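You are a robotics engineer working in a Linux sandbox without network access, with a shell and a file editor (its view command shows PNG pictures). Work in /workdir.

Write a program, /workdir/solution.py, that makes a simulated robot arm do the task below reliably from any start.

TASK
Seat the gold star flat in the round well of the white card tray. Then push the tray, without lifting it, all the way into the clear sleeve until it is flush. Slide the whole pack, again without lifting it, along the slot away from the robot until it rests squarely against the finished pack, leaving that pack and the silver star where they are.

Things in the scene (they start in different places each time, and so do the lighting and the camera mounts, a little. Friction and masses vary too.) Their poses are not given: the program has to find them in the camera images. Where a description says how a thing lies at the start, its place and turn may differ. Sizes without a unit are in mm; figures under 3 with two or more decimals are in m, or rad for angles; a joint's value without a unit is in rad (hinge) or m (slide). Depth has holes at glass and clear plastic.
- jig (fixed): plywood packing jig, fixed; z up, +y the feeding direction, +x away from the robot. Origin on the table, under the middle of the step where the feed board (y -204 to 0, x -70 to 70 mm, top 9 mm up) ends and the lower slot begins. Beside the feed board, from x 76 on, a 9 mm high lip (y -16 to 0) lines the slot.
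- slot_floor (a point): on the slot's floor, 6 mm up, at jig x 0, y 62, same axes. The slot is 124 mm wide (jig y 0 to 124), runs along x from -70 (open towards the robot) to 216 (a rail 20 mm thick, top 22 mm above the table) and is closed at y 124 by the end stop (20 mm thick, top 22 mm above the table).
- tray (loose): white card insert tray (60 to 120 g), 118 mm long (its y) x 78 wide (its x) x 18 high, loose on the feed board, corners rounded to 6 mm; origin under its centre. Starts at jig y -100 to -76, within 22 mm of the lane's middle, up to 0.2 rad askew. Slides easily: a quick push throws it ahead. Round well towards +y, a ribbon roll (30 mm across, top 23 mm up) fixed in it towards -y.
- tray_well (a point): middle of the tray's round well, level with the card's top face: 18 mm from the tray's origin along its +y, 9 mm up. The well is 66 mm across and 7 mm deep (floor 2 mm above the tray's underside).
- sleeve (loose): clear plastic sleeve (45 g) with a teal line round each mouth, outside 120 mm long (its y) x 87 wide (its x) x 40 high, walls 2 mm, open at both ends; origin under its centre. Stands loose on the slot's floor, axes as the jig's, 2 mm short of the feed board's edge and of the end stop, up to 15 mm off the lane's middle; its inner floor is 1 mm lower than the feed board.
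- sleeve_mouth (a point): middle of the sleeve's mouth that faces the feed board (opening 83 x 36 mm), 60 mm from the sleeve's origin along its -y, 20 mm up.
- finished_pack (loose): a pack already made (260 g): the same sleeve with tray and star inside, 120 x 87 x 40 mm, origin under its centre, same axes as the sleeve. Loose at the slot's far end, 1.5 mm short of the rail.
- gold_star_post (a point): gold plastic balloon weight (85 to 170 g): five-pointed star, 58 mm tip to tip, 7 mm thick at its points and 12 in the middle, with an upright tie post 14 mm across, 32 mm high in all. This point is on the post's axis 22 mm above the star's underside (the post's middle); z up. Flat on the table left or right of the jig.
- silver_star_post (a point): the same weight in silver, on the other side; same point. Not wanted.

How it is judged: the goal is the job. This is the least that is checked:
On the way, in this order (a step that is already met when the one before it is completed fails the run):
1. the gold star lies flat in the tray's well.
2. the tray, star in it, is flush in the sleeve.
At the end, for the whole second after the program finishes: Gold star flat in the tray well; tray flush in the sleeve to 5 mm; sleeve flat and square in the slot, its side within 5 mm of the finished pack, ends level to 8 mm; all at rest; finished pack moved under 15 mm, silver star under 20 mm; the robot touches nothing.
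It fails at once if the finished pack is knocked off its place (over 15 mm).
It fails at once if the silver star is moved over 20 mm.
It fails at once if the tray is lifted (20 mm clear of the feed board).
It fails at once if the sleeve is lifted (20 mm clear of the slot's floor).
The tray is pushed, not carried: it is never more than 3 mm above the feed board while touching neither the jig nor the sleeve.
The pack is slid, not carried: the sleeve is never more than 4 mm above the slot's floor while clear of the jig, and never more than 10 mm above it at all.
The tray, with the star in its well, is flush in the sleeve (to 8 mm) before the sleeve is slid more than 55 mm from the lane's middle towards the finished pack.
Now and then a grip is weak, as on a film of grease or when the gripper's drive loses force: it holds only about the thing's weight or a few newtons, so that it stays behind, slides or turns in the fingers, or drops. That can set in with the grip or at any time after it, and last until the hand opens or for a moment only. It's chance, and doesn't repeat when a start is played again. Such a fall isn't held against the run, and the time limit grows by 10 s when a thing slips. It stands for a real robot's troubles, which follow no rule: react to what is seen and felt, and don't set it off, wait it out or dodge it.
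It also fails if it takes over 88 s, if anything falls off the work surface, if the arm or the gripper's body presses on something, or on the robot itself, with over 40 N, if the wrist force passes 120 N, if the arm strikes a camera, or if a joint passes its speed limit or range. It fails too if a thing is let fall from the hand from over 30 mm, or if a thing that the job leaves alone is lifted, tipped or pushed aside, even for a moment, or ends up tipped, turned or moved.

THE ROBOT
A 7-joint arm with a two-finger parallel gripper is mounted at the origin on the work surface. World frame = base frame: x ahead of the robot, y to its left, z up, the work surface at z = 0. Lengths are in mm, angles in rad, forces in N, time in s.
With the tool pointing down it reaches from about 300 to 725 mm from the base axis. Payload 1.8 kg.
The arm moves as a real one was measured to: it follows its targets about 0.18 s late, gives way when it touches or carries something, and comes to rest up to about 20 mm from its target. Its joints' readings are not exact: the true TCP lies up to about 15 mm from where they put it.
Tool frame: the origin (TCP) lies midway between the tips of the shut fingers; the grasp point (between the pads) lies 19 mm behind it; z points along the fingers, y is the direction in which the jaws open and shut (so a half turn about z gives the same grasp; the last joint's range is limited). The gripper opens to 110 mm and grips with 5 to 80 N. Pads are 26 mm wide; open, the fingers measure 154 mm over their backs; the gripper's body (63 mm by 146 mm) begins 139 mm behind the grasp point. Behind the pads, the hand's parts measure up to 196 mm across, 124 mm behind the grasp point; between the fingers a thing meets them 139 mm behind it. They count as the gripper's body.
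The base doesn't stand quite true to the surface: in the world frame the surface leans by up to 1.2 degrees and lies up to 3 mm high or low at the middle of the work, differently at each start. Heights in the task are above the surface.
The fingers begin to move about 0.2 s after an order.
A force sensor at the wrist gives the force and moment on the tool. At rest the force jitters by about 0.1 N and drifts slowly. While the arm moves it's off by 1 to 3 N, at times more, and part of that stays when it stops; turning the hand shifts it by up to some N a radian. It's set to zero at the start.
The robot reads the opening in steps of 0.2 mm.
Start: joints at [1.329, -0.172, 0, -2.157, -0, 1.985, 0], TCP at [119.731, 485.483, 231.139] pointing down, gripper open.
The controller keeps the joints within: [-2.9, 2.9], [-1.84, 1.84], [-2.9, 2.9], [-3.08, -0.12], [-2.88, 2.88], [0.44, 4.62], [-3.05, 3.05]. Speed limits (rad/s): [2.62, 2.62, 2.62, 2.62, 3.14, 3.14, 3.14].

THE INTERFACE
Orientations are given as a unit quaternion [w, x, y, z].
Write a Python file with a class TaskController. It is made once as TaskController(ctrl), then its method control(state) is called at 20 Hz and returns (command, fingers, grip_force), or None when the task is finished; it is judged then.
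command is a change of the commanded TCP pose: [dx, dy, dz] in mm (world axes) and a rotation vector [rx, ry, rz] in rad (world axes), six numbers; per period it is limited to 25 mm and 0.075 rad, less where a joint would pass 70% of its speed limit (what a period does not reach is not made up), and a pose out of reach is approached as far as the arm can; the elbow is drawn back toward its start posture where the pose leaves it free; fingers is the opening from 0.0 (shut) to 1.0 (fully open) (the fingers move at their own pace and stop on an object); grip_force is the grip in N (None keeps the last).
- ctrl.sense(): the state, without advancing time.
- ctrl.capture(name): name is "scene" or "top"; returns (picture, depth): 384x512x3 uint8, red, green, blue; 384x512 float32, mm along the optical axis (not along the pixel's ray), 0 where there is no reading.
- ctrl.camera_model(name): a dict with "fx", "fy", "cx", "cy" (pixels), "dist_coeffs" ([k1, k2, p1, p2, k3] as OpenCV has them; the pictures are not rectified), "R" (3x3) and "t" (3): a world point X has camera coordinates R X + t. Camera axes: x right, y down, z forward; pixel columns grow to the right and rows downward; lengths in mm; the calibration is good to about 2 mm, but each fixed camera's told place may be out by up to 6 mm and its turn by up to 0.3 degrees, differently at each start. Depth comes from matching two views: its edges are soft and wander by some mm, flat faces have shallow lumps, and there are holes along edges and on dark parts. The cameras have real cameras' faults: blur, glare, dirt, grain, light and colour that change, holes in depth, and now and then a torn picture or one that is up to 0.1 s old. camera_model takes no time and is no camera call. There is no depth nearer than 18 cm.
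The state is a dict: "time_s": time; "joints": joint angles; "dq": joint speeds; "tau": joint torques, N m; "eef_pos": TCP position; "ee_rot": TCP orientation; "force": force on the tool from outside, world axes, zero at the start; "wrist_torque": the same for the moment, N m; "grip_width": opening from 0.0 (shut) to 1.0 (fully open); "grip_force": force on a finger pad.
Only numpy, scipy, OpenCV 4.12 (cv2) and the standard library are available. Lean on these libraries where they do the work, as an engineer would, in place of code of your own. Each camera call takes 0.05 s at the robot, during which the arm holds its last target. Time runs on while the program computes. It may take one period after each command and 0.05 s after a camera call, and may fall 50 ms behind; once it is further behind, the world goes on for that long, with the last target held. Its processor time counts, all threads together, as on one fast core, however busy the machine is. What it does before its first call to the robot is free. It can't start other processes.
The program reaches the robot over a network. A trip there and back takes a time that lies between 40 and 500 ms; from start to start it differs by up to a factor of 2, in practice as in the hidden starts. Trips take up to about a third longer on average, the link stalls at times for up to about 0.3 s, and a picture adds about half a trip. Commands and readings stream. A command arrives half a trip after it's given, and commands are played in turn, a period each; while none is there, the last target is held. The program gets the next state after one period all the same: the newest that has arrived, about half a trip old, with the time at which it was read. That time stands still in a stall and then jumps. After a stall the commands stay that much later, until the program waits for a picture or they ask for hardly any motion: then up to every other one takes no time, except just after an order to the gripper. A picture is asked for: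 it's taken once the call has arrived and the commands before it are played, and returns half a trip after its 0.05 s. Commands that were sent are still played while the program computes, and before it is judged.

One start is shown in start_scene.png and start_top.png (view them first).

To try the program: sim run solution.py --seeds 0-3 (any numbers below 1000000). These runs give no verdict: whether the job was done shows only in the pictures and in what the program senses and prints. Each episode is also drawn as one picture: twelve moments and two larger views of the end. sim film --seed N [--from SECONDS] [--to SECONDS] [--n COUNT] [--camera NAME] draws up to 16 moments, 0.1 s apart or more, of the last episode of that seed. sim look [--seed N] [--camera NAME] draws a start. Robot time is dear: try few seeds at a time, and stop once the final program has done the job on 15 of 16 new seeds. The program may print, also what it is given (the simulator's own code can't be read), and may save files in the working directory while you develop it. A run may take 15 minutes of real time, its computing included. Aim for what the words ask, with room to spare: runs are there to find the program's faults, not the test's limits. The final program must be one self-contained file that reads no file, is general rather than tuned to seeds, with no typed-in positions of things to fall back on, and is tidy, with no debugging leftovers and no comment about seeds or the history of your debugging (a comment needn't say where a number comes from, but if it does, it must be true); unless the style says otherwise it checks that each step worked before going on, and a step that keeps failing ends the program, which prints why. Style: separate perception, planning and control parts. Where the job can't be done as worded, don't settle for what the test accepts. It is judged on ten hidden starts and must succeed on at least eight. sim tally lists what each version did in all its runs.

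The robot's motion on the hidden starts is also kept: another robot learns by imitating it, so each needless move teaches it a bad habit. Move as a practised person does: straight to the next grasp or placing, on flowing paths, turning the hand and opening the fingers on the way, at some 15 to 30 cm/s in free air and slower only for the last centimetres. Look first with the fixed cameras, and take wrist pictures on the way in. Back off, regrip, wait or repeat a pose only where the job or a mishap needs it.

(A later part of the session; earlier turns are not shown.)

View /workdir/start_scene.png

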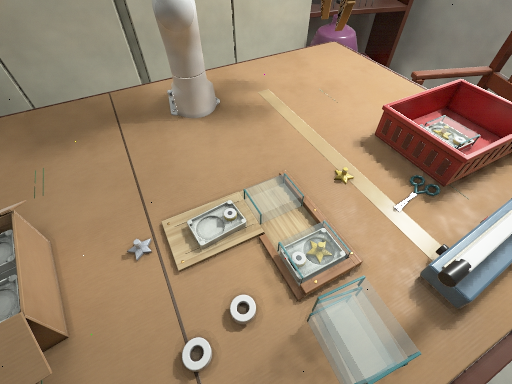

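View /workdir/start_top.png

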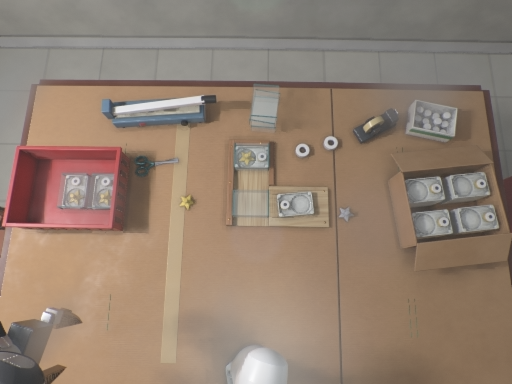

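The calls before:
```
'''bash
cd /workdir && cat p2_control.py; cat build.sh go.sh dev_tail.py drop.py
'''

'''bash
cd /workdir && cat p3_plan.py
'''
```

```text


# ------------------------------------------------------------------------------------------------
# Control: a model of the arm
# ------------------------------------------------------------------------------------------------
PERIOD = 0.05
LINKS = [(0, 333, 0), (0, 0, -1), (0, 316, 1), (82.5, 0, 1), (-82.5, 384, -1), (0, 0, 1), (88, 0, 1)]
FLANGE, TOOL = 107.0, 348.3
LUMPS = [(2, 3.9), (3, 2.0), (4, 3.0), (6, 2.0)]  # (joint, kg) of the masses that move with the arm
FRICTION = np.array([0.85, 1.18, 0.75, 1.0, 0.78, 0.56, 0.51])  # N m
STIFFNESS = np.diag([40.0, 30, 50, 25, 35, 25, 10]), np.diag([750.0, 750, 750, 15, 15, 15])
DAMPING = np.diag([4.0, 6, 5, 5, 3, 2, 1]), np.diag([37.0, 37, 37, 2, 2, 2])
WRIST_LIMIT = 2.4
GRIPPER_OFFSET = (-1.8, -1.2)


class Chain:
    """The arm's geometry at given joint angles."""

    def __init__(self, joints):
        frame, origins, axes = np.eye(4), [], []
        for (a, d, twist), angle in zip(LINKS, joints):
            c, s, ct, st = np.cos(angle), np.sin(angle), 1 - abs(twist), twist
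            frame = frame @ [[c, -s, 0, a], [s * ct, c * ct, -st, -d * st], [s * st, c * st, ct, d * ct],
                             [0, 0, 0, 1]]
            origins.append(frame[:3, 3])
            axes.append(frame[:3, 2])
        self.origins, self.axes = np.array(origins), np.array(axes)
        self.tcp = Pose(self.along_tool(TOOL), frame[:3, :3])

    def along_tool(self, distance):
        return self.origins[6] + distance * self.axes[6]

    def jacobian(self, point, last=6, unit=1.0):
        columns = np.c_[np.cross(self.axes, point - self.origins) / unit, self.axes]
        columns[last + 1:] = 0
        return columns.T

    def inertia(self):
        lumps = [(self.origins[joint], joint, kg) for joint, kg in LUMPS] + [(self.along_tool(150), 6, 2.0)]
        levers = [self.jacobian(point, joint, 1000)[:3] * np.sqrt(kg) for point, joint, kg in lumps]
        return sum(lever.T @ lever for lever in levers) + 0.08 * np.eye(7)

    def in_joints(self, gains):
        """A gain given for the joints and for the flange, as one matrix for the joints."""
        jacobian = self.jacobian(self.along_tool(FLANGE), unit=1000)
        return gains[0] + jacobian.T @ gains[1] @ jacobian


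def reported_pose(state):
    return Pose(np.array(state["eef_pos"], float), Rotation.from_quat(np.roll(state["ee_rot"], -1)).as_matrix())


class Calibration:
    """Where the camera sees the hand, less where the joints put it.

    A Kalman filter over the joints' offsets, the shift and turn of the camera, and the gripper's
    offset on the flange.
    """

    def __init__(self):
        self.estimate = np.r_[np.zeros(13), GRIPPER_OFFSET]
        self.covariance = np.diag(np.square([0.012] * 7 + [4.0] * 3 + [0.004] * 3 + [1.2] * 2))
        self.sightings = 0

    @staticmethod
    def design(chain):
        point, axes = chain.tcp
        camera_turn = np.r_[np.cross(np.eye(3), point).T, np.eye(3)]
        return np.c_[chain.jacobian(point), np.eye(6, 3), camera_turn, np.eye(6, 3) @ axes[:, :2]]

    def error(self, chain):
        return self.design(chain) @ self.estimate

    def update(self, chain, seen):
        self.covariance[7:10, 7:10] += 0.7 * np.eye(3)
        design = self.design(chain)
        noise = np.diag(np.square([1.3, 1.3, 1.0] + [0.012] * 3))
        gain = self.covariance @ design.T @ np.linalg.inv(design @ self.covariance @ design.T + noise)
        self.estimate += gain @ (seen.minus(chain.tcp) - design @ self.estimate)
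        self.covariance -= gain @ design @ self.covariance
        self.sightings += 1


class Servo:
    """Turns wanted poses into commands.

    The arm is a soft spring with dry friction in its joints. The torque that a motion needs is fed
    forward as a stretch of that spring, and a slow integrator takes up the rest.
    """

    def __init__(self, state):
        self.joints = np.array(state["joints"], float)
        self.chain = Chain(self.joints)
        self.speed, self.sliding, self.bias = np.zeros(7), np.zeros(7), np.zeros(6)
        self.commanded = self.expected = reported_pose(state)
        self.sent = deque([self.commanded] * 5, maxlen=5)
        self.heading, self.time = np.zeros(3), None

    def trim(self, state, pressing):
        """The part of the tracking error that the integrator may act on."""
        advance = 0.48 * self.sent[0].minus(self.expected)
        self.expected = self.expected.moved(advance)
        fresh, self.time = state["time_s"] != self.time, state["time_s"]
        error = self.expected.minus(reported_pose(state)) * fresh
        self.heading += 0.4 * (advance[:3] / PERIOD - self.heading)
        for direction in (self.heading / np.hypot(np.linalg.norm(self.heading), 15.0), pressing):
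            error[:3] -= direction * (direction @ error[:3])
        speed = np.linalg.norm(advance * [1, 1, 1, 100, 100, 100]) / PERIOD
        limit = np.array([5, 5, 5, 0.03, 0.03, 0.03])
        if np.any(pressing):
            error[3:5] = 0
        return np.clip(error, -limit, limit) / (1 + (speed / 150) ** 2)

    def command(self, state, wanted, pressing, load):
        self.sent.append(wanted)
        error = self.trim(state, pressing)
        self.bias = np.clip(self.bias + 0.055 * error, [-25] * 3 + [-0.12] * 3, [25] * 3 + [0.12] * 3)

        jacobian = self.chain.jacobian(self.chain.tcp.p)
        inverse = np.linalg.pinv(jacobian)
        elbow = -0.04 * self.joints[2] * (np.eye(7) - inverse @ jacobian)[2]
        step = inverse @ wanted.minus(self.chain.tcp) + elbow / max(1.0, np.abs(elbow).max() / 0.005)
        self.joints = self.joints + step
        self.chain = Chain(self.joints)
        self.sliding = np.clip(self.sliding + (step + 0.06 * inverse @ error) / 0.0003, -1, 1)
        torque = (FRICTION * self.sliding + 0.9 * self.chain.in_joints(DAMPING) @ step / PERIOD
                  + 0.9 * self.chain.inertia() @ (step / PERIOD - self.speed) / PERIOD + jacobian[:3].T @ load / 1000)
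        self.speed = step / PERIOD
        stretch = jacobian @ np.linalg.solve(self.chain.in_joints(STIFFNESS), torque)

        change = wanted.moved(stretch + self.bias + 0.4 * error).minus(self.commanded)
        change[:3] /= max(1.0, np.linalg.norm(change[:3]) / 24)
        change[3:] /= max(1.0, np.linalg.norm(change[3:]) / 0.074)
        self.commanded = self.commanded.moved(change)
        return change


# ------------------------------------------------------------------------------------------------
# Control: smooth moves in the table frame
# ------------------------------------------------------------------------------------------------
FAST, NEAR, GENTLE, TURN_RATE = 260.0, 130.0, 50.0, 1.15
NO_PRESS = np.zeros(3)


def stance(point, yaw, lean=(0.0, 0.0)):
    """The hand pointing down at a point, jaws along `yaw`, the tips leaning ahead by `lean` (x, y)."""
    return np.r_[point, lean[1], -lean[0], yaw]


def stance_pose(vector):
    c, s = np.cos(vector[5]), np.sin(vector[5])
    return Pose(vector[:3].copy(), turn([vector[3], vector[4], 0]) @ [[-s, c, 0], [c, s, 0], [0, 0, -1]])


def pose_stance(pose, yaw_near):
    jaws, fingers = pose.R[:, 1], pose.R[:, 2]
    return stance(pose.p, yaw_near + wrap(np.arctan2(jaws[1], jaws[0]) - yaw_near), fingers[:2])


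def shifted(vector, shift):
    return vector + np.r_[shift, 0, 0, 0]


def raised(vector, z):
    return np.r_[vector[:2], z, vector[3:]]


def smooth_path(start, legs, rounding):
    """One stance per period along (stance, speed) legs, with the ends and the corners rounded."""
    points, times = [start], [0.0]
    for target, speed in legs:
        change = target - points[-1]
        times.append(times[-1] + max(np.linalg.norm(change[:3]) / speed, abs(change[5]) / TURN_RATE, 1e-3))
        points.append(target)
    window = np.hanning(round(rounding / PERIOD) + 2)[1:-1]
    ticks = np.arange(2 - len(window), np.ceil(times[-1] / PERIOD) + len(window)) * PERIOD
    return np.stack([np.convolve(np.interp(ticks, times, column), window / window.sum(), "valid")
                     for column in np.transpose(points)], 1)


class Arm:
    """The arm and the gripper. Its moves are generators that yield once per period."""

    def __init__(self, state, table):
        self.state, self.table = state, table
        self.servo, self.calibration = Servo(state), Calibration()
        self.forces = deque([np.zeros(3)], maxlen=3)
        self.opening_order, self.grip_force, self.pressing = MAX_OPENING, 20.0, NO_PRESS
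        self.load = np.zeros(3)
        self.goal = pose_stance(self.pose(), state["joints"][0] - state["joints"][6] - np.pi / 2)

    def sense(self, state):
        self.state = state
        self.forces.append(np.array(state["force"], float))

    def output(self):
        goal = stance_pose(self.goal)
        wanted = Pose(self.table.at(goal.p), self.table.R @ goal.R)
        wanted = wanted.moved(-self.calibration.error(self.servo.chain))
        return (self.servo.command(self.state, wanted, self.pressing, self.load),
                self.opening_order / MAX_OPENING, self.grip_force)

    @property
    def force(self):
        return np.mean(self.forces, 0)

    @property
    def opening(self):
        return self.state["grip_width"] * MAX_OPENING

    def pose(self):
        """Where the hand is now, as the camera would see it."""
        chain = Chain(self.state["joints"])
        seen = chain.tcp.moved(self.calibration.error(chain))
        return Pose(self.table.local(seen.p), self.table.R.T @ seen.R)

    def calibrate(self, hand):
        """Take in a sighting of the hand without moving it."""
        before = pose_stance(self.pose(), self.goal[5])
        self.calibration.update(Chain(self.state["joints"]), Pose(self.table.at(hand.p), self.table.R @ hand.R))
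        self.goal = self.goal + pose_stance(self.pose(), self.goal[5]) - before

    def jaw_yaw(self, yaw, point, then_turn=0.0):
        """Of the two hand turns that give a jaw direction, the nearer one within the wrist's range."""
        middle = np.arctan2(point[1], point[0]) - np.pi / 2
        options = self.goal[5] + wrap(yaw - self.goal[5], np.pi) + np.array([0, -np.pi, np.pi])
        excess = np.maximum(np.abs(options - middle), np.abs(options + then_turn - middle)) - WRIST_LIMIT
        return options[np.argmin(np.abs(options - self.goal[5]) + 100 * np.maximum(excess, 0))]

    def move(self, *legs, rounding=0.55, pressing=NO_PRESS, stop=None):
        """Follow the legs. Returns False if `stop()` became true on the way."""
        self.pressing = pressing
        path = smooth_path(self.goal, legs, rounding)
        for index, self.goal in enumerate(path):
            yield
            if stop and stop():
                yield from self.brake(self.goal - path[max(0, index - 1)])
                return False
        return True

    def push(self, direction, end, *legs, limit):
        """Push a thing along the legs until it stops near the point `end`, then ease off.

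        Returns how far short of `end` the hand stopped.
        """
        rest, trail = self.force, deque(maxlen=4)

        def arrived():
            resistance = (rest - self.force) @ direction
            self.load += 0.35 * (0.85 * np.clip(resistance, 0, limit) * direction - self.load)
            if not trail or trail[-1][0] != self.state["time_s"]:
                trail.append((self.state["time_s"], (end - self.pose().p) @ direction))
            (then, far), (now, short) = trail[0], trail[-1]
            stalled = now - then > 0.1 and far - short < 4 * (now - then)
            return resistance > limit or short < -4 or (stalled and short < 3)

        yield from self.move(*legs, rounding=0.35, pressing=direction, stop=arrived)
        self.goal = shifted(self.goal, direction * ((self.pose().p - self.goal[:3]) @ direction))
        self.load = np.zeros(3)
        return trail[-1][1]

    def wait(self, seconds):
        for _ in range(round(seconds / PERIOD)):
            yield

    def brake(self, step):
        count = int(np.linalg.norm(step[:3]) / 1.5)
        for share in np.linspace(1, 0, count + 2)[1:-1]:
            self.goal = self.goal + share * step
            yield

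    def settle(self):
        """Let the arm catch up with its goal and come to rest."""
        for tick in range(20):
            chain = Chain(self.state["joints"])
            speed = np.linalg.norm(chain.jacobian(chain.tcp.p)[:3] @ self.state["dq"])
            if tick >= 3 and speed < 10 and np.linalg.norm(self.pose().p - self.goal[:3]) < 12:
                return
            yield

    def resisted(self, direction, limit):
        """A test for whether the force against a direction has grown by `limit` from now."""
        start = self.force
        return lambda: (start - self.force) @ direction > limit

    def fingers(self, opening, force=None):
        self.opening_order, self.grip_force = opening, force or self.grip_force

    def await_fingers(self):
        """Wait until the fingers have moved and stopped."""
        start = self.opening
        recent = deque(maxlen=3)
        for _ in range(24):
            yield
            if not recent or recent[-1][0] != self.state["time_s"]:
                recent.append((self.state["time_s"], self.opening))
            stopped = len(recent) == 3 and abs(recent[0][1] - self.opening) < 0.5
            if abs(self.opening - self.opening_order) < 1.5 or (stopped and abs(self.opening - start) > 2):
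                return
cd /workdir; cat p1_perception.py p2_control.py p3_plan.py > src.py; grep -v '^ *note(' src.py > solution.py
#!/bin/bash
# usage: go.sh seeds [extra.py]
cd /workdir; bash build.sh
cat src.py dev_tail.py $2 > dev.py
sim run dev.py --seeds $1 > run.log; cat run.log
python3 - <<'P'
import re,os
for s,h in re.findall(r'seed (\d+):.*? id (\S+)',open('run.log').read(),re.S):
    os.rename('data/r%s.pkl'%h,'data/run%s.pkl'%s)
P


import pickle, time, traceback, os
np.set_printoptions(precision=2, suppress=True, linewidth=200)
NOW = [0.0]; SC = []
def note(*w):
    print('%5.1f' % NOW[0], *[('%.3f' % x if isinstance(x, float) else (np.r_[x.p, x.tilt] if isinstance(x, Pose) else x)) for x in w])
_si = Scene.__init__
def _init(s, c): SC[:] = [s]; _si(s, c)
Scene.__init__ = _init
_TC = TaskController
class TaskController(_TC):
    def __init__(s, ctrl):
        s.pics = []; s.log = []; s.real = ctrl
        class C:
            camera_model = staticmethod(ctrl.camera_model); sense = staticmethod(ctrl.sense)
            @staticmethod
            def capture(n):
                r = ctrl.capture(n); j = SC[0]; ok = hasattr(j, 'arm')
                s.pics.append(dict(pic=r, st=ctrl.sense(), hand=ok and tuple(j.arm.pose()), tray=ok and tuple(j.tray), sleeve=ok and tuple(j.sleeve)))
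                return r
        super().__init__(C)
    def control(s, st):
        NOW[0] = st['time_s']
        try: r = super().control(st)
        except Exception: print(traceback.format_exc()); r = None
        a = s.arm
        if a: s.log.append((st, a.goal.copy(), pose_stance(a.pose(), a.goal[5]), a.opening_order, None if r is None else r[0]))
        if r is None:
            m = s.real.camera_model('scene'); h = '%.0f_%.0f' % tuple(m['t'][:2] * 10); print('id', h)
            pickle.dump(dict(pics=s.pics, log=s.log, m=m, jig=tuple(SC[0].jig)), open('/workdir/data/r%s.pkl' % h, 'wb'))
        return r
# dev test: lose the star once during the carry
_out=Arm.output; D=dict(n=0,left=0)
def _o(s):
    r=_out(s); sc=SC[0]
    if D['n']==0 and 3.5<s.opening<20 and s.opening_order==0:
        d=np.linalg.norm(s.pose().p[:2]-sc.well().p[:2])
        if d<[60,130,200,330][int(sc.jig.p[0]*10)%4] and s.pose().p[2]>30: D['n']=1; D['left']=3; note('inject drop',d,sc.jig.local(s.pose().p))
    if D['left']: D['left']-=1; return r[0],0.2,r[2]
    return r
Arm.output=_o
```

```text


# ------------------------------------------------------------------------------------------------
# Planning: what is known of the scene
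# ------------------------------------------------------------------------------------------------
TRIES = 4
POST_GRIP_Z = 15.0  # fingertips above the underside of the star that they hold


class Scene:
    """The latest poses of the things, and the looks that keep them up to date."""

    def __init__(self, ctrl):
        self.ctrl = ctrl
        for _ in range(TRIES):
            picture, depth = ctrl.capture("scene")
            self.camera = Camera(ctrl.camera_model("scene"))
            table = self.camera.level(depth)
            self.view = View(self.camera, picture, depth)
            self.jig = find_jig(self.view)
            self.sleeve, sleeve_fit = find_sleeve(self.view, self.jig, 0.0, 7)
            self.tray, tray_fit = find_tray(self.view, self.jig)
            stars = find_stars(self.view, self.things())
            note("survey", self.jig.p, self.jig.yaw, sleeve_fit, tray_fit, self.jig.local(self.tray.p), [(round(float(g), 2), s.p) for g, s in stars])
            if sleeve_fit > 0.6 and tray_fit > 0.45 and stars and stars[0][0] > -0.03:
                break
        else:
            raise Failure("the jig, the sleeve, the tray and the gold star are not all seen")
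        self.star = stars[0][1]
        self.bystanders = [star for _, star in stars[1:]]
        points = self.view.inside(WORLD, (280, -620, 18), (760, 620, 200), self.view.solid)
        self.obstacles = thinned(points[np.linalg.norm(points - self.star.p, axis=1) > 45], 1500)
        self.arm = Arm(ctrl.sense(), table)

    def packs(self):
        finished = Pose(self.jig.at([FINISHED_X, SLOT_MIDDLE, SLOT_Z]), self.jig.R)
        return [(sleeve_shape, self.sleeve), (sleeve_shape, finished)]

    def things(self):
        return [(jig_shape, self.jig), (tray_shape, self.tray), *self.packs()]

    def hand(self):
        return hand_shape(self.arm.opening), self.arm.pose()

    def well(self):
        return well_of(self.tray)

    def tray_y(self):
        return self.jig.local(self.tray.p)[1]

    def tray_askew(self):
        """The tray's turn from the lane. Either of its ends may lead."""
        return wrap(self.tray.yaw - self.jig.yaw, np.pi)

    def sleeve_x(self):
        return self.jig.local(self.sleeve.p)[0]

    def in_lane(self, y, z):
        """A point in line with the sleeve."""
        return self.jig.at([self.sleeve_x(), y, z])

    def tray_in_lane(self, y, z=BOARD_Z):
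        """The tray's pose once it is in line with the sleeve."""
        return Pose(self.in_lane(y, z), turn(-UP * self.tray_askew()) @ self.tray.R)

    def clearance(self, stances, opening):
        """How near the hand comes to the things on the table."""
        x, y = np.meshgrid(np.linspace(-1, 1, 7) * SLEEVE_HALF_X, np.linspace(-1, 1, 9) * SLEEVE_HALF_Y)
        roof = np.c_[x.ravel(), y.ravel(), np.full(x.size, SLEEVE_HEIGHT)]
        points = np.vstack([self.obstacles] + [pose.at(roof) for _, pose in self.packs()])
        return min(distance_to(hand_shape(opening), stance_pose(vector), points).min() for vector in stances)

    def look(self):
        """Take a picture, and learn from it where the hand really is."""
        arm = self.arm
        for _ in range(TRIES):
            self.view = View(self.camera, *self.ctrl.capture("scene"))
            arm.sense(self.ctrl.sense())
            hand = find_hand(self.view, arm.pose(), arm.opening, rough=arm.calibration.sightings < 2)
            note("hand", hand and hand.minus(arm.pose())[:3], hand and hand.minus(arm.pose())[3:] * 1e3)
            if hand:
                arm.calibrate(hand)
                return
        raise Failure("the hand is not seen where the arm puts it")

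    def see_tray(self, guess):
        """Look, and find the tray: where it is expected, or else anywhere on the feed board."""
        for _ in range(TRIES):
            self.look()
            tray, fit = refine_tray(self.view, guess, [self.hand(), (star_shape, well_of(guess))])
            if fit < 0.5:
                note("tray lost", fit)
                tray, fit = find_tray(self.view, self.jig, [self.hand()])
            note("tray", self.jig.local(tray.p), wrap(tray.yaw - self.jig.yaw), "fit", fit, "moved", tray.p - guess.p)
            if fit >= 0.5:
                self.tray = tray
                return
        raise Failure("the tray is not seen")

    def see_sleeve(self):
        sleeve, fit = find_sleeve(self.view, self.jig, self.sleeve_x(), 5)
        note("sleeve", self.jig.local(sleeve.p), fit)
        if fit > 0.6:
            self.sleeve = sleeve

    def see_held_star(self):
        """Look, and return the pose of the star in the fingers, or None if it is not there."""
        for _ in range(2):
            self.look()
            hand = self.hand()
            guess = Pose(hand[1].at([0, 0, POST_GRIP_Z + 3]), np.eye(3))
            rough, support = fit_star(self.view, guess, [hand, *self.things()], FREE)
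            star, fit = sharpen_star(self.view, rough, [hand])
            note("held", hand[1].local(rough.p), hand[1].local(star.p), "tilt", rotvec(star.R), support, fit)
            if support > 40:
                return star if fit > 0.5 and np.linalg.norm(star.p - rough.p) < 9 else rough
        return None

    def see_star_seated(self):
        """Look: does the star lie flat on the floor of the well?"""
        self.see_tray(self.tray)
        well = self.well()
        rough, support = fit_star(self.view, well, [self.hand(), *self.things()], FREE)
        star, fit = sharpen_star(self.view, Pose.flat(*rough.p[:2], well.p[2], rough.yaw), [self.hand()])
        aside, height = np.linalg.norm(((star if fit > 0.5 else rough).p - well.p)[:2]), rough.p[2] - well.p[2]
        note("seated?", rough.p - well.p, rotvec(rough.R)[:2], rough.tilt, support, "colour", star.p - well.p, aside, fit)
        clear_of_wall = aside < WELL_RADIUS - STAR_RADIUS and height < 2.5 and rough.tilt < 0.2
        level_on_floor = aside < 7.5 and height < 0.6 and rough.tilt < 0.1
        return support > 50 and (clear_of_wall or level_on_floor)

    def see_stray_star(self):
        """Find the gold star anywhere in the latest picture. Returns whether it is seen."""
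        for gold, star in find_stars(self.view, [self.hand(), *self.things()]):
            note("stray", float(gold), star, self.jig.local(star.p))
            if gold > -0.08 and all(np.linalg.norm(star.p - other.p) > 30 for other in self.bystanders):
                self.star = star
                return True
        return False

    def see_pack(self):
        """Look at the pack near the slot's far end.

        Returns its gap to the finished pack, its turn in the slot and how far the tray is from flush.
        """
        for _ in range(TRIES):
            self.look()
            sleeve, sleeve_fit = find_sleeve(self.view, self.jig, self.sleeve_x(), 4, near_side_free=False)
            guess = Pose(sleeve.at([0, 0, 2]), self.tray.R)
            others = [self.hand(), (star_shape, well_of(guess))]
            tray, tray_fit = fit_tray_edges(self.view, guess, others, (3, 2, 1.5, 1.5))
            note("pack", self.jig.local(sleeve.p), sleeve.yaw - self.jig.yaw, sleeve_fit, "tray", sleeve.local(tray.p), tray_fit)
            if sleeve_fit > 0.6 and tray_fit > 0.4:
                self.sleeve, self.tray = sleeve, tray
                return PACK_HOME_X - self.sleeve_x(), wrap(sleeve.yaw - self.jig.yaw), sleeve.local(tray.p)[1]
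        raise Failure("the pack is not seen at the end of the slot")


# ------------------------------------------------------------------------------------------------
# Planning: the steps of the job
# ------------------------------------------------------------------------------------------------
POST_OPENING, RELEASE_OPENING, TRAY_OPENING, PUSH_OPENING = 44.0, 32.0, 98.0, 44.0
TRAY_GRIP_BACK = 38.0  # the pads hold the tray this far behind its middle
NOSE_IN = 22.0         # the tray is guided this far beyond the board's edge, then pushed from behind
TIPS_Z = BOARD_Z + 5.0
OVER_STAR_Z = BOARD_Z + WELL_FLOOR + STAR_HEIGHT + 14
OVER_SLEEVE_Z = SLOT_Z + SLEEVE_HEIGHT + 20


class Job:
    """Each step is a generator that yields once per period and returns whether it worked."""

    def __init__(self, scene):
        self.scene, self.arm = scene, scene.arm
        self.outward, self.forward = scene.jig.R[:, 0], scene.jig.R[:, 1]

    def run(self):
        yield from self.seat_star()
        yield from self.insert_tray()
        yield from self.deliver_pack()

    # The star

    def seat_star(self):
        for _ in range(TRIES + 1):
            if (yield from self.pick_star()) and (yield from self.carry_star()):
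                yield from self.lower_star()
            yield from self.let_go_of_star()
            if self.scene.see_star_seated():
                return
            print("The star is not in the well; looking for it.")
            yield from self.search_star()
        raise Failure("the gold star could not be seated in the well")

    def facing_camera(self):
        """The jaw direction at the well that lets the camera see between the fingers."""
        well = self.scene.well().p
        sight = well - self.scene.camera.pose.p
        return self.arm.jaw_yaw(np.arctan2(sight[1], sight[0]) + np.pi / 2, well)

    def star_grasp(self):
        """The stance that holds the post: clear of the things around, with little turning of the hand.

        A leaning star is taken along its lean, so that the pads set it upright.
        """
        star = self.scene.star
        point, now, later = star.at([0, 0, POST_GRIP_Z]), self.arm.goal[5], self.facing_camera()

        def cost(yaw):
            room = self.scene.clearance([stance(point, yaw)], POST_OPENING)
            lean_across = abs(np.cross(star.R[:, 2], [np.cos(yaw), np.sin(yaw), 0])[2])
            return (yaw - now) ** 2 + (yaw - later) ** 2 + 0.4 * max(0.0, 32 - room) + 20 * lean_across

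        yaws = [self.arm.jaw_yaw(yaw, point) for yaw in np.linspace(0, np.pi, 12, endpoint=False)]
        return stance(point, min(yaws, key=cost))

    def route(self, target):
        """Legs to a stance, as straight as the robot's own base and the things on the table allow."""
        start = self.arm.goal
        room = min(35, self.scene.clearance([start, target], POST_OPENING) - 3)
        for z in target[2] + np.arange(0, 160, 30):
            above = raised(target, z)
            course = (above - start)[:2]
            share = np.clip(-start[:2] @ course / max(course @ course, 1.0), 0, 1)
            bend = start + share * (above - start)
            bend[:2] *= max(1.0, 380 / np.linalg.norm(bend[:2]))
            legs = [(above, FAST), (target, FAST)]
            if 0.1 < share < 0.9:
                legs.insert(0, (bend, FAST))
            if self.scene.clearance(smooth_path(start, legs, 0.7)[::4], POST_OPENING) > room:
                break
        return legs

    def holding_star(self):
        return 3.5 < self.arm.opening < 20

    def pick_star(self):
        arm = self.arm
        grasp = self.star_grasp()
        arm.fingers(POST_OPENING)
        yield from arm.move(*self.route(shifted(grasp, 42 * UP)), rounding=0.7)
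        yield from arm.settle()
        self.scene.look()
        if not (yield from arm.move((shifted(grasp, 20 * UP), 90), (grasp, 70),
                                    rounding=0.4, stop=arm.resisted(-UP, 8))):
            return False
        arm.fingers(0, 30)
        yield from arm.await_fingers()
        note("grasp", arm.pose().p - grasp[:3], arm.opening, arm.state["grip_force"], arm.force)
        return self.holding_star()

    def carry_star(self):
        arm, scene = self.arm, self.scene
        hover = stance(scene.well().p + (POST_GRIP_Z + 28) * UP, self.facing_camera())
        track = np.linspace(arm.goal[:3], hover[:3], 30) * [1, 1, 0] + SLOT_Z * UP
        over_sleeve = distance_to_any(scene.packs(), track).min() < STAR_RADIUS + 15
        highest = SLOT_Z + SLEEVE_HEIGHT if over_sleeve else BOARD_Z + ROLL_TOP
        height = max(highest + POST_GRIP_Z + 22, arm.goal[2] + 15)
        if np.linalg.norm(track[-1] - track[0]) < 12:
            height = hover[2]
        if (yield from arm.move((raised(arm.goal, height), 170), (raised(hover, height), FAST), (hover, NEAR),
                                stop=lambda: not self.holding_star())):
            yield from arm.settle()
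        return self.holding_star()

    def lower_star(self):
        """Line the star up with the well and set it down; if it is felt to land on the card, try again."""
        arm = self.arm
        for tries_left in (2, 1, 0):
            star = self.scene.see_held_star()
            if not star or not self.holding_star():
                return
            down = stance(arm.pose().p + self.scene.well().p - star.p, arm.goal[5])
            yield from self.descend_to(down)
            note("down", arm.pose().p - down[:3], arm.force, arm.opening)
            if arm.pose().p[2] - down[2] < 3.5 or not self.holding_star() or not tries_left:
                return
            print("The star did not reach the floor of the well; lining it up again.")
            yield from arm.move((shifted(down, 26 * UP), NEAR), rounding=0.3)
            yield from arm.settle()

    def descend_to(self, down):
        """Come straight down until touching; pause above the card only if the hand is still off line."""
        arm = self.arm
        touched, press = arm.resisted(-UP, 5), (shifted(down, -3 * UP), 32)

        def off_line():
            return 11 < arm.goal[2] - down[2] < 14 and np.linalg.norm(arm.pose().p[:2] - down[:2]) > 3.2

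        above = raised(down, min(arm.goal[2], down[2] + 18))
        yield from arm.move((above, 30), press, rounding=0.35, pressing=UP, stop=lambda: touched() or off_line())
        if arm.goal[2] > down[2] + 8 and not touched():
            note("off line", arm.pose().p - down[:3])
            for _ in range(20):
                if np.linalg.norm(arm.pose().p[:2] - down[:2]) < 2.0:
                    break
                yield
            yield from arm.move(press, rounding=0.25, pressing=UP, stop=touched)
        yield from arm.settle()

    def let_go_of_star(self):
        arm = self.arm
        arm.fingers(max(RELEASE_OPENING, arm.opening))
        yield from arm.wait(0.2)
        yield from arm.move((raised(arm.goal, max(arm.goal[2] + 20, OVER_STAR_Z)), NEAR), rounding=0.35)
        yield from arm.settle()

    def search_star(self):
        """After a mishap: find the star again, if need be with the hand out of the way."""
        for _ in range(3):
            self.scene.see_sleeve()
            if self.scene.see_stray_star():
                return
            yield from self.arm.move((shifted(self.arm.goal, 60 * UP - 20 * self.outward), FAST))
            yield from self.arm.settle()
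            self.scene.look()
        raise Failure("the gold star is lost, or no longer stands on its base")

    # The tray

    def insert_tray(self):
        scene = self.scene
        for _ in range(TRIES):
            if scene.tray_y() > TRAY_GRIP_BACK - PAD_HALF - 6:
                if (yield from self.push_tray(over_the_top=True)):
                    return
            elif ((yield from self.grip_tray()) and (yield from self.line_up_tray())
                  and (yield from self.start_tray()) and (yield from self.push_tray())):
                return
            print("The tray did not go in; looking at it again.")
            yield from self.recover_tray()
        raise Failure("the tray could not be pushed into the sleeve")

    def recover_tray(self):
        """Draw a stuck tray out of the mouth if it can be reached, and make sure of the star."""
        scene = self.scene
        yield from self.stand_back()
        scene.see_tray(scene.tray)
        scene.see_sleeve()
        if scene.tray_y() > TRAY_GRIP_BACK - PAD_HALF - 6:
            return
        if scene.tray_y() > -TRAY_HALF_Y:
            if (yield from self.grip_tray()):
                yield from self.line_up_tray()
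            yield from self.stand_back()
        if scene.tray_y() < -TRAY_HALF_Y and not scene.see_star_seated():
            yield from self.search_star()
            yield from self.seat_star()

    def stand_back(self):
        """Let go of the tray and rise to where the camera sees it well."""
        arm = self.arm
        arm.fingers(TRAY_OPENING)
        back = shifted(pose_stance(arm.pose(), arm.goal[5]), -8 * self.forward)
        high = stance([*back[:2], OVER_SLEEVE_Z + 10], back[5])
        yield from arm.wait(0.2)
        yield from arm.move((back, GENTLE), (high, 170), (stance(high[:3], self.facing_camera()), FAST), rounding=0.4)
        yield from arm.settle()

    def grip_tray(self):
        """Take the tray by its sides near its rear end."""
        arm, scene = self.arm, self.scene
        askew = scene.tray_askew()
        frame = Pose.flat(*scene.tray.p, scene.jig.yaw + askew)
        point = frame.at([0, -TRAY_GRIP_BACK, TIPS_Z - BOARD_Z])
        grip = stance(point, arm.jaw_yaw(frame.yaw, point, -askew))
        arm.fingers(TRAY_OPENING)
        if not (yield from arm.move((raised(grip, max(arm.goal[2], OVER_STAR_Z)), FAST), (shifted(grip, 16 * UP), NEAR),
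                                    (shifted(grip, -UP), 70), rounding=0.45, stop=arm.resisted(-UP, 9))):
            return False
        arm.fingers(0, 12)
        yield from arm.await_fingers()
        note("tray grip", arm.pose().p - grip[:3], arm.opening, arm.state["grip_force"], arm.force)
        return abs(arm.opening - 2 * TRAY_HALF_X) < 7

    def guiding(self, y, share=1.0):
        """The stance that has taken the held tray a share of its way into the lane at jig y.

        It is a little lower than the hand is now, so that the tray stays on the board.
        """
        tray, askew = self.scene.tray.p, share * self.scene.tray_askew()
        hand = pose_stance(self.arm.pose(), self.arm.goal[5])
        point = tray + share * (self.scene.in_lane(y, BOARD_Z) - tray) + turn(-UP * askew) @ (hand[:3] - tray)
        return stance(point - 2 * UP, hand[5] - askew)

    def line_up_tray(self):
        """Slide the tray on the board until it stands square before the sleeve's mouth."""
        arm, scene = self.arm, self.scene
        y = -TRAY_HALF_Y - (20 if abs(scene.tray_askew()) > 0.6 else 10)
        for _ in range(2):
            legs = [(self.guiding(y, share), 90) for share in np.linspace(0, 1, 7)[1:]]
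            yield from arm.move(*legs, rounding=0.45, pressing=UP, stop=arm.resisted(self.forward, 10))
            yield from arm.settle()
            scene.see_tray(scene.tray_in_lane(y - 3))
            aside = scene.sleeve.local(scene.tray.p)[0]
            note("lined", aside, scene.tray_askew(), arm.force, arm.pose().p[2])
            if abs(aside) < 5 and abs(scene.tray_askew()) < 0.07 and abs(scene.tray_y() - y) < 15:
                return True
        return False

    def start_tray(self):
        """Guide the tray's nose into the mouth."""
        arm, scene = self.arm, self.scene
        before = self.guiding(max(scene.tray_y(), -TRAY_HALF_Y - 3))
        inside = self.guiding(NOSE_IN - TRAY_HALF_Y)
        free = yield from arm.move((before, 30), (inside, GENTLE), rounding=0.35, pressing=UP,
                                   stop=arm.resisted(self.forward, 7))
        note("nose in", free, arm.pose().p - inside[:3], arm.force)
        scene.tray = scene.tray_in_lane((NOSE_IN - 3 if free else 0) - TRAY_HALF_Y)
        return free

    def push_tray(self, over_the_top=False):
        """Get behind the tray and push it until it meets the end stop, flush in the sleeve."""
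        arm, scene = self.arm, self.scene
        yaw = arm.jaw_yaw(scene.jig.yaw, scene.tray.p)

        def behind(rear):
            return stance(scene.in_lane(rear - PAD_HALF, TIPS_Z), yaw, 0.05 * self.forward[:2])

        rear, flush = scene.tray_y() - TRAY_HALF_Y, SLOT_WIDTH - 2 * TRAY_HALF_Y
        legs = [(behind(rear - 14), NEAR)]
        if over_the_top:
            legs.insert(0, (raised(legs[0][0], arm.goal[2]), FAST))
        arm.fingers(TRAY_OPENING)
        yield from arm.wait(0.15)
        yield from arm.move(*legs, rounding=0.35)
        arm.fingers(PUSH_OPENING, 30)
        yield from arm.await_fingers()
        if arm.opening > PUSH_OPENING + 15:
            return False
        short = yield from arm.push(self.forward, behind(flush)[:3], (behind(rear + 2), GENTLE),
                                    (behind(flush - 6), 75), (behind(flush + 45), 30), limit=25)
        note("pushed; short", short, arm.force)
        scene.tray = scene.tray_in_lane(flush - short + TRAY_HALF_Y)
        return short < 3.5

    # The pack

    def deliver_pack(self):
        scene = self.scene
        lead_in = self.leaving(-self.forward)
        for _ in range(TRIES):
            yield from self.slide_pack(lead_in)
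            yield from self.arm.move(*self.leaving(-self.outward), rounding=0.4)
            yield from self.arm.settle()
            gap, askew, proud = scene.see_pack()
            if abs(proud) > 5:
                raise Failure(f"the tray is {abs(proud):.0f} mm from flush in the sleeve")
            if gap < 2.5 and abs(askew) < 0.03:
                print(f"Done: gap to the finished pack {max(gap, 0):.1f} mm, pack askew {askew:.3f} rad, "
                      f"tray {abs(proud):.1f} mm from flush.")
                return
            print("The pack is not home yet; sliding it again.")
            lead_in = []
        raise Failure("the pack could not be slid against the finished pack")

    def leaving(self, away):
        """Legs that take the fingers off what they have pushed, and up."""
        back = shifted(self.arm.goal, 22 * away)
        return [(shifted(back, 6 * UP), NEAR), (raised(back, OVER_SLEEVE_Z), 170)]

    def behind_pack(self, x):
        """The stance that touches the near side of a pack whose middle is at jig x."""
        jig = self.scene.jig
        point = jig.at([x - SLEEVE_HALF_X - PAD_HALF, SLOT_MIDDLE + 1, TIPS_Z])
        return stance(point, self.arm.jaw_yaw(jig.yaw + np.pi / 2, point), 0.04 * self.outward[:2])

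    def slide_pack(self, lead_in):
        """Come down behind the pack and push it along the slot until it meets the finished pack."""
        arm, scene = self.arm, self.scene
        x = scene.sleeve_x()
        ready = self.behind_pack(x - 16)
        yield from arm.move(*lead_in, (raised(ready, OVER_SLEEVE_Z), FAST), (ready, NEAR), rounding=0.45,
                            stop=arm.resisted(-UP, 9))
        if arm.goal[2] > TIPS_Z + 5:
            return
        short = yield from arm.push(self.outward, self.behind_pack(PACK_HOME_X + 1.5)[:3],
                                    (self.behind_pack(x + 2), GENTLE),
                                    (self.behind_pack(max(x + 2, PACK_HOME_X - 6)), 80),
                                    (self.behind_pack(PACK_HOME_X + 25), 25), limit=10)
        note("slid; short", short, arm.force)
        scene.sleeve = Pose(scene.jig.at([PACK_HOME_X + 1.5 - short, SLOT_MIDDLE, SLOT_Z]), scene.jig.R)


class TaskController:
    def __init__(self, ctrl):
        cv2.setNumThreads(1)
        self.ctrl, self.arm, self.steps = ctrl, None, None

    def control(self, state):
        try:
            if self.steps is None:
                job = Job(Scene(self.ctrl))
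                self.arm, self.steps = job.arm, job.run()
            else:
                self.arm.sense(state)
            next(self.steps)
        except StopIteration:
            return None
        except Failure as failure:
            print(f"Stopped: {failure}.")
            return None
        return self.arm.output()
```

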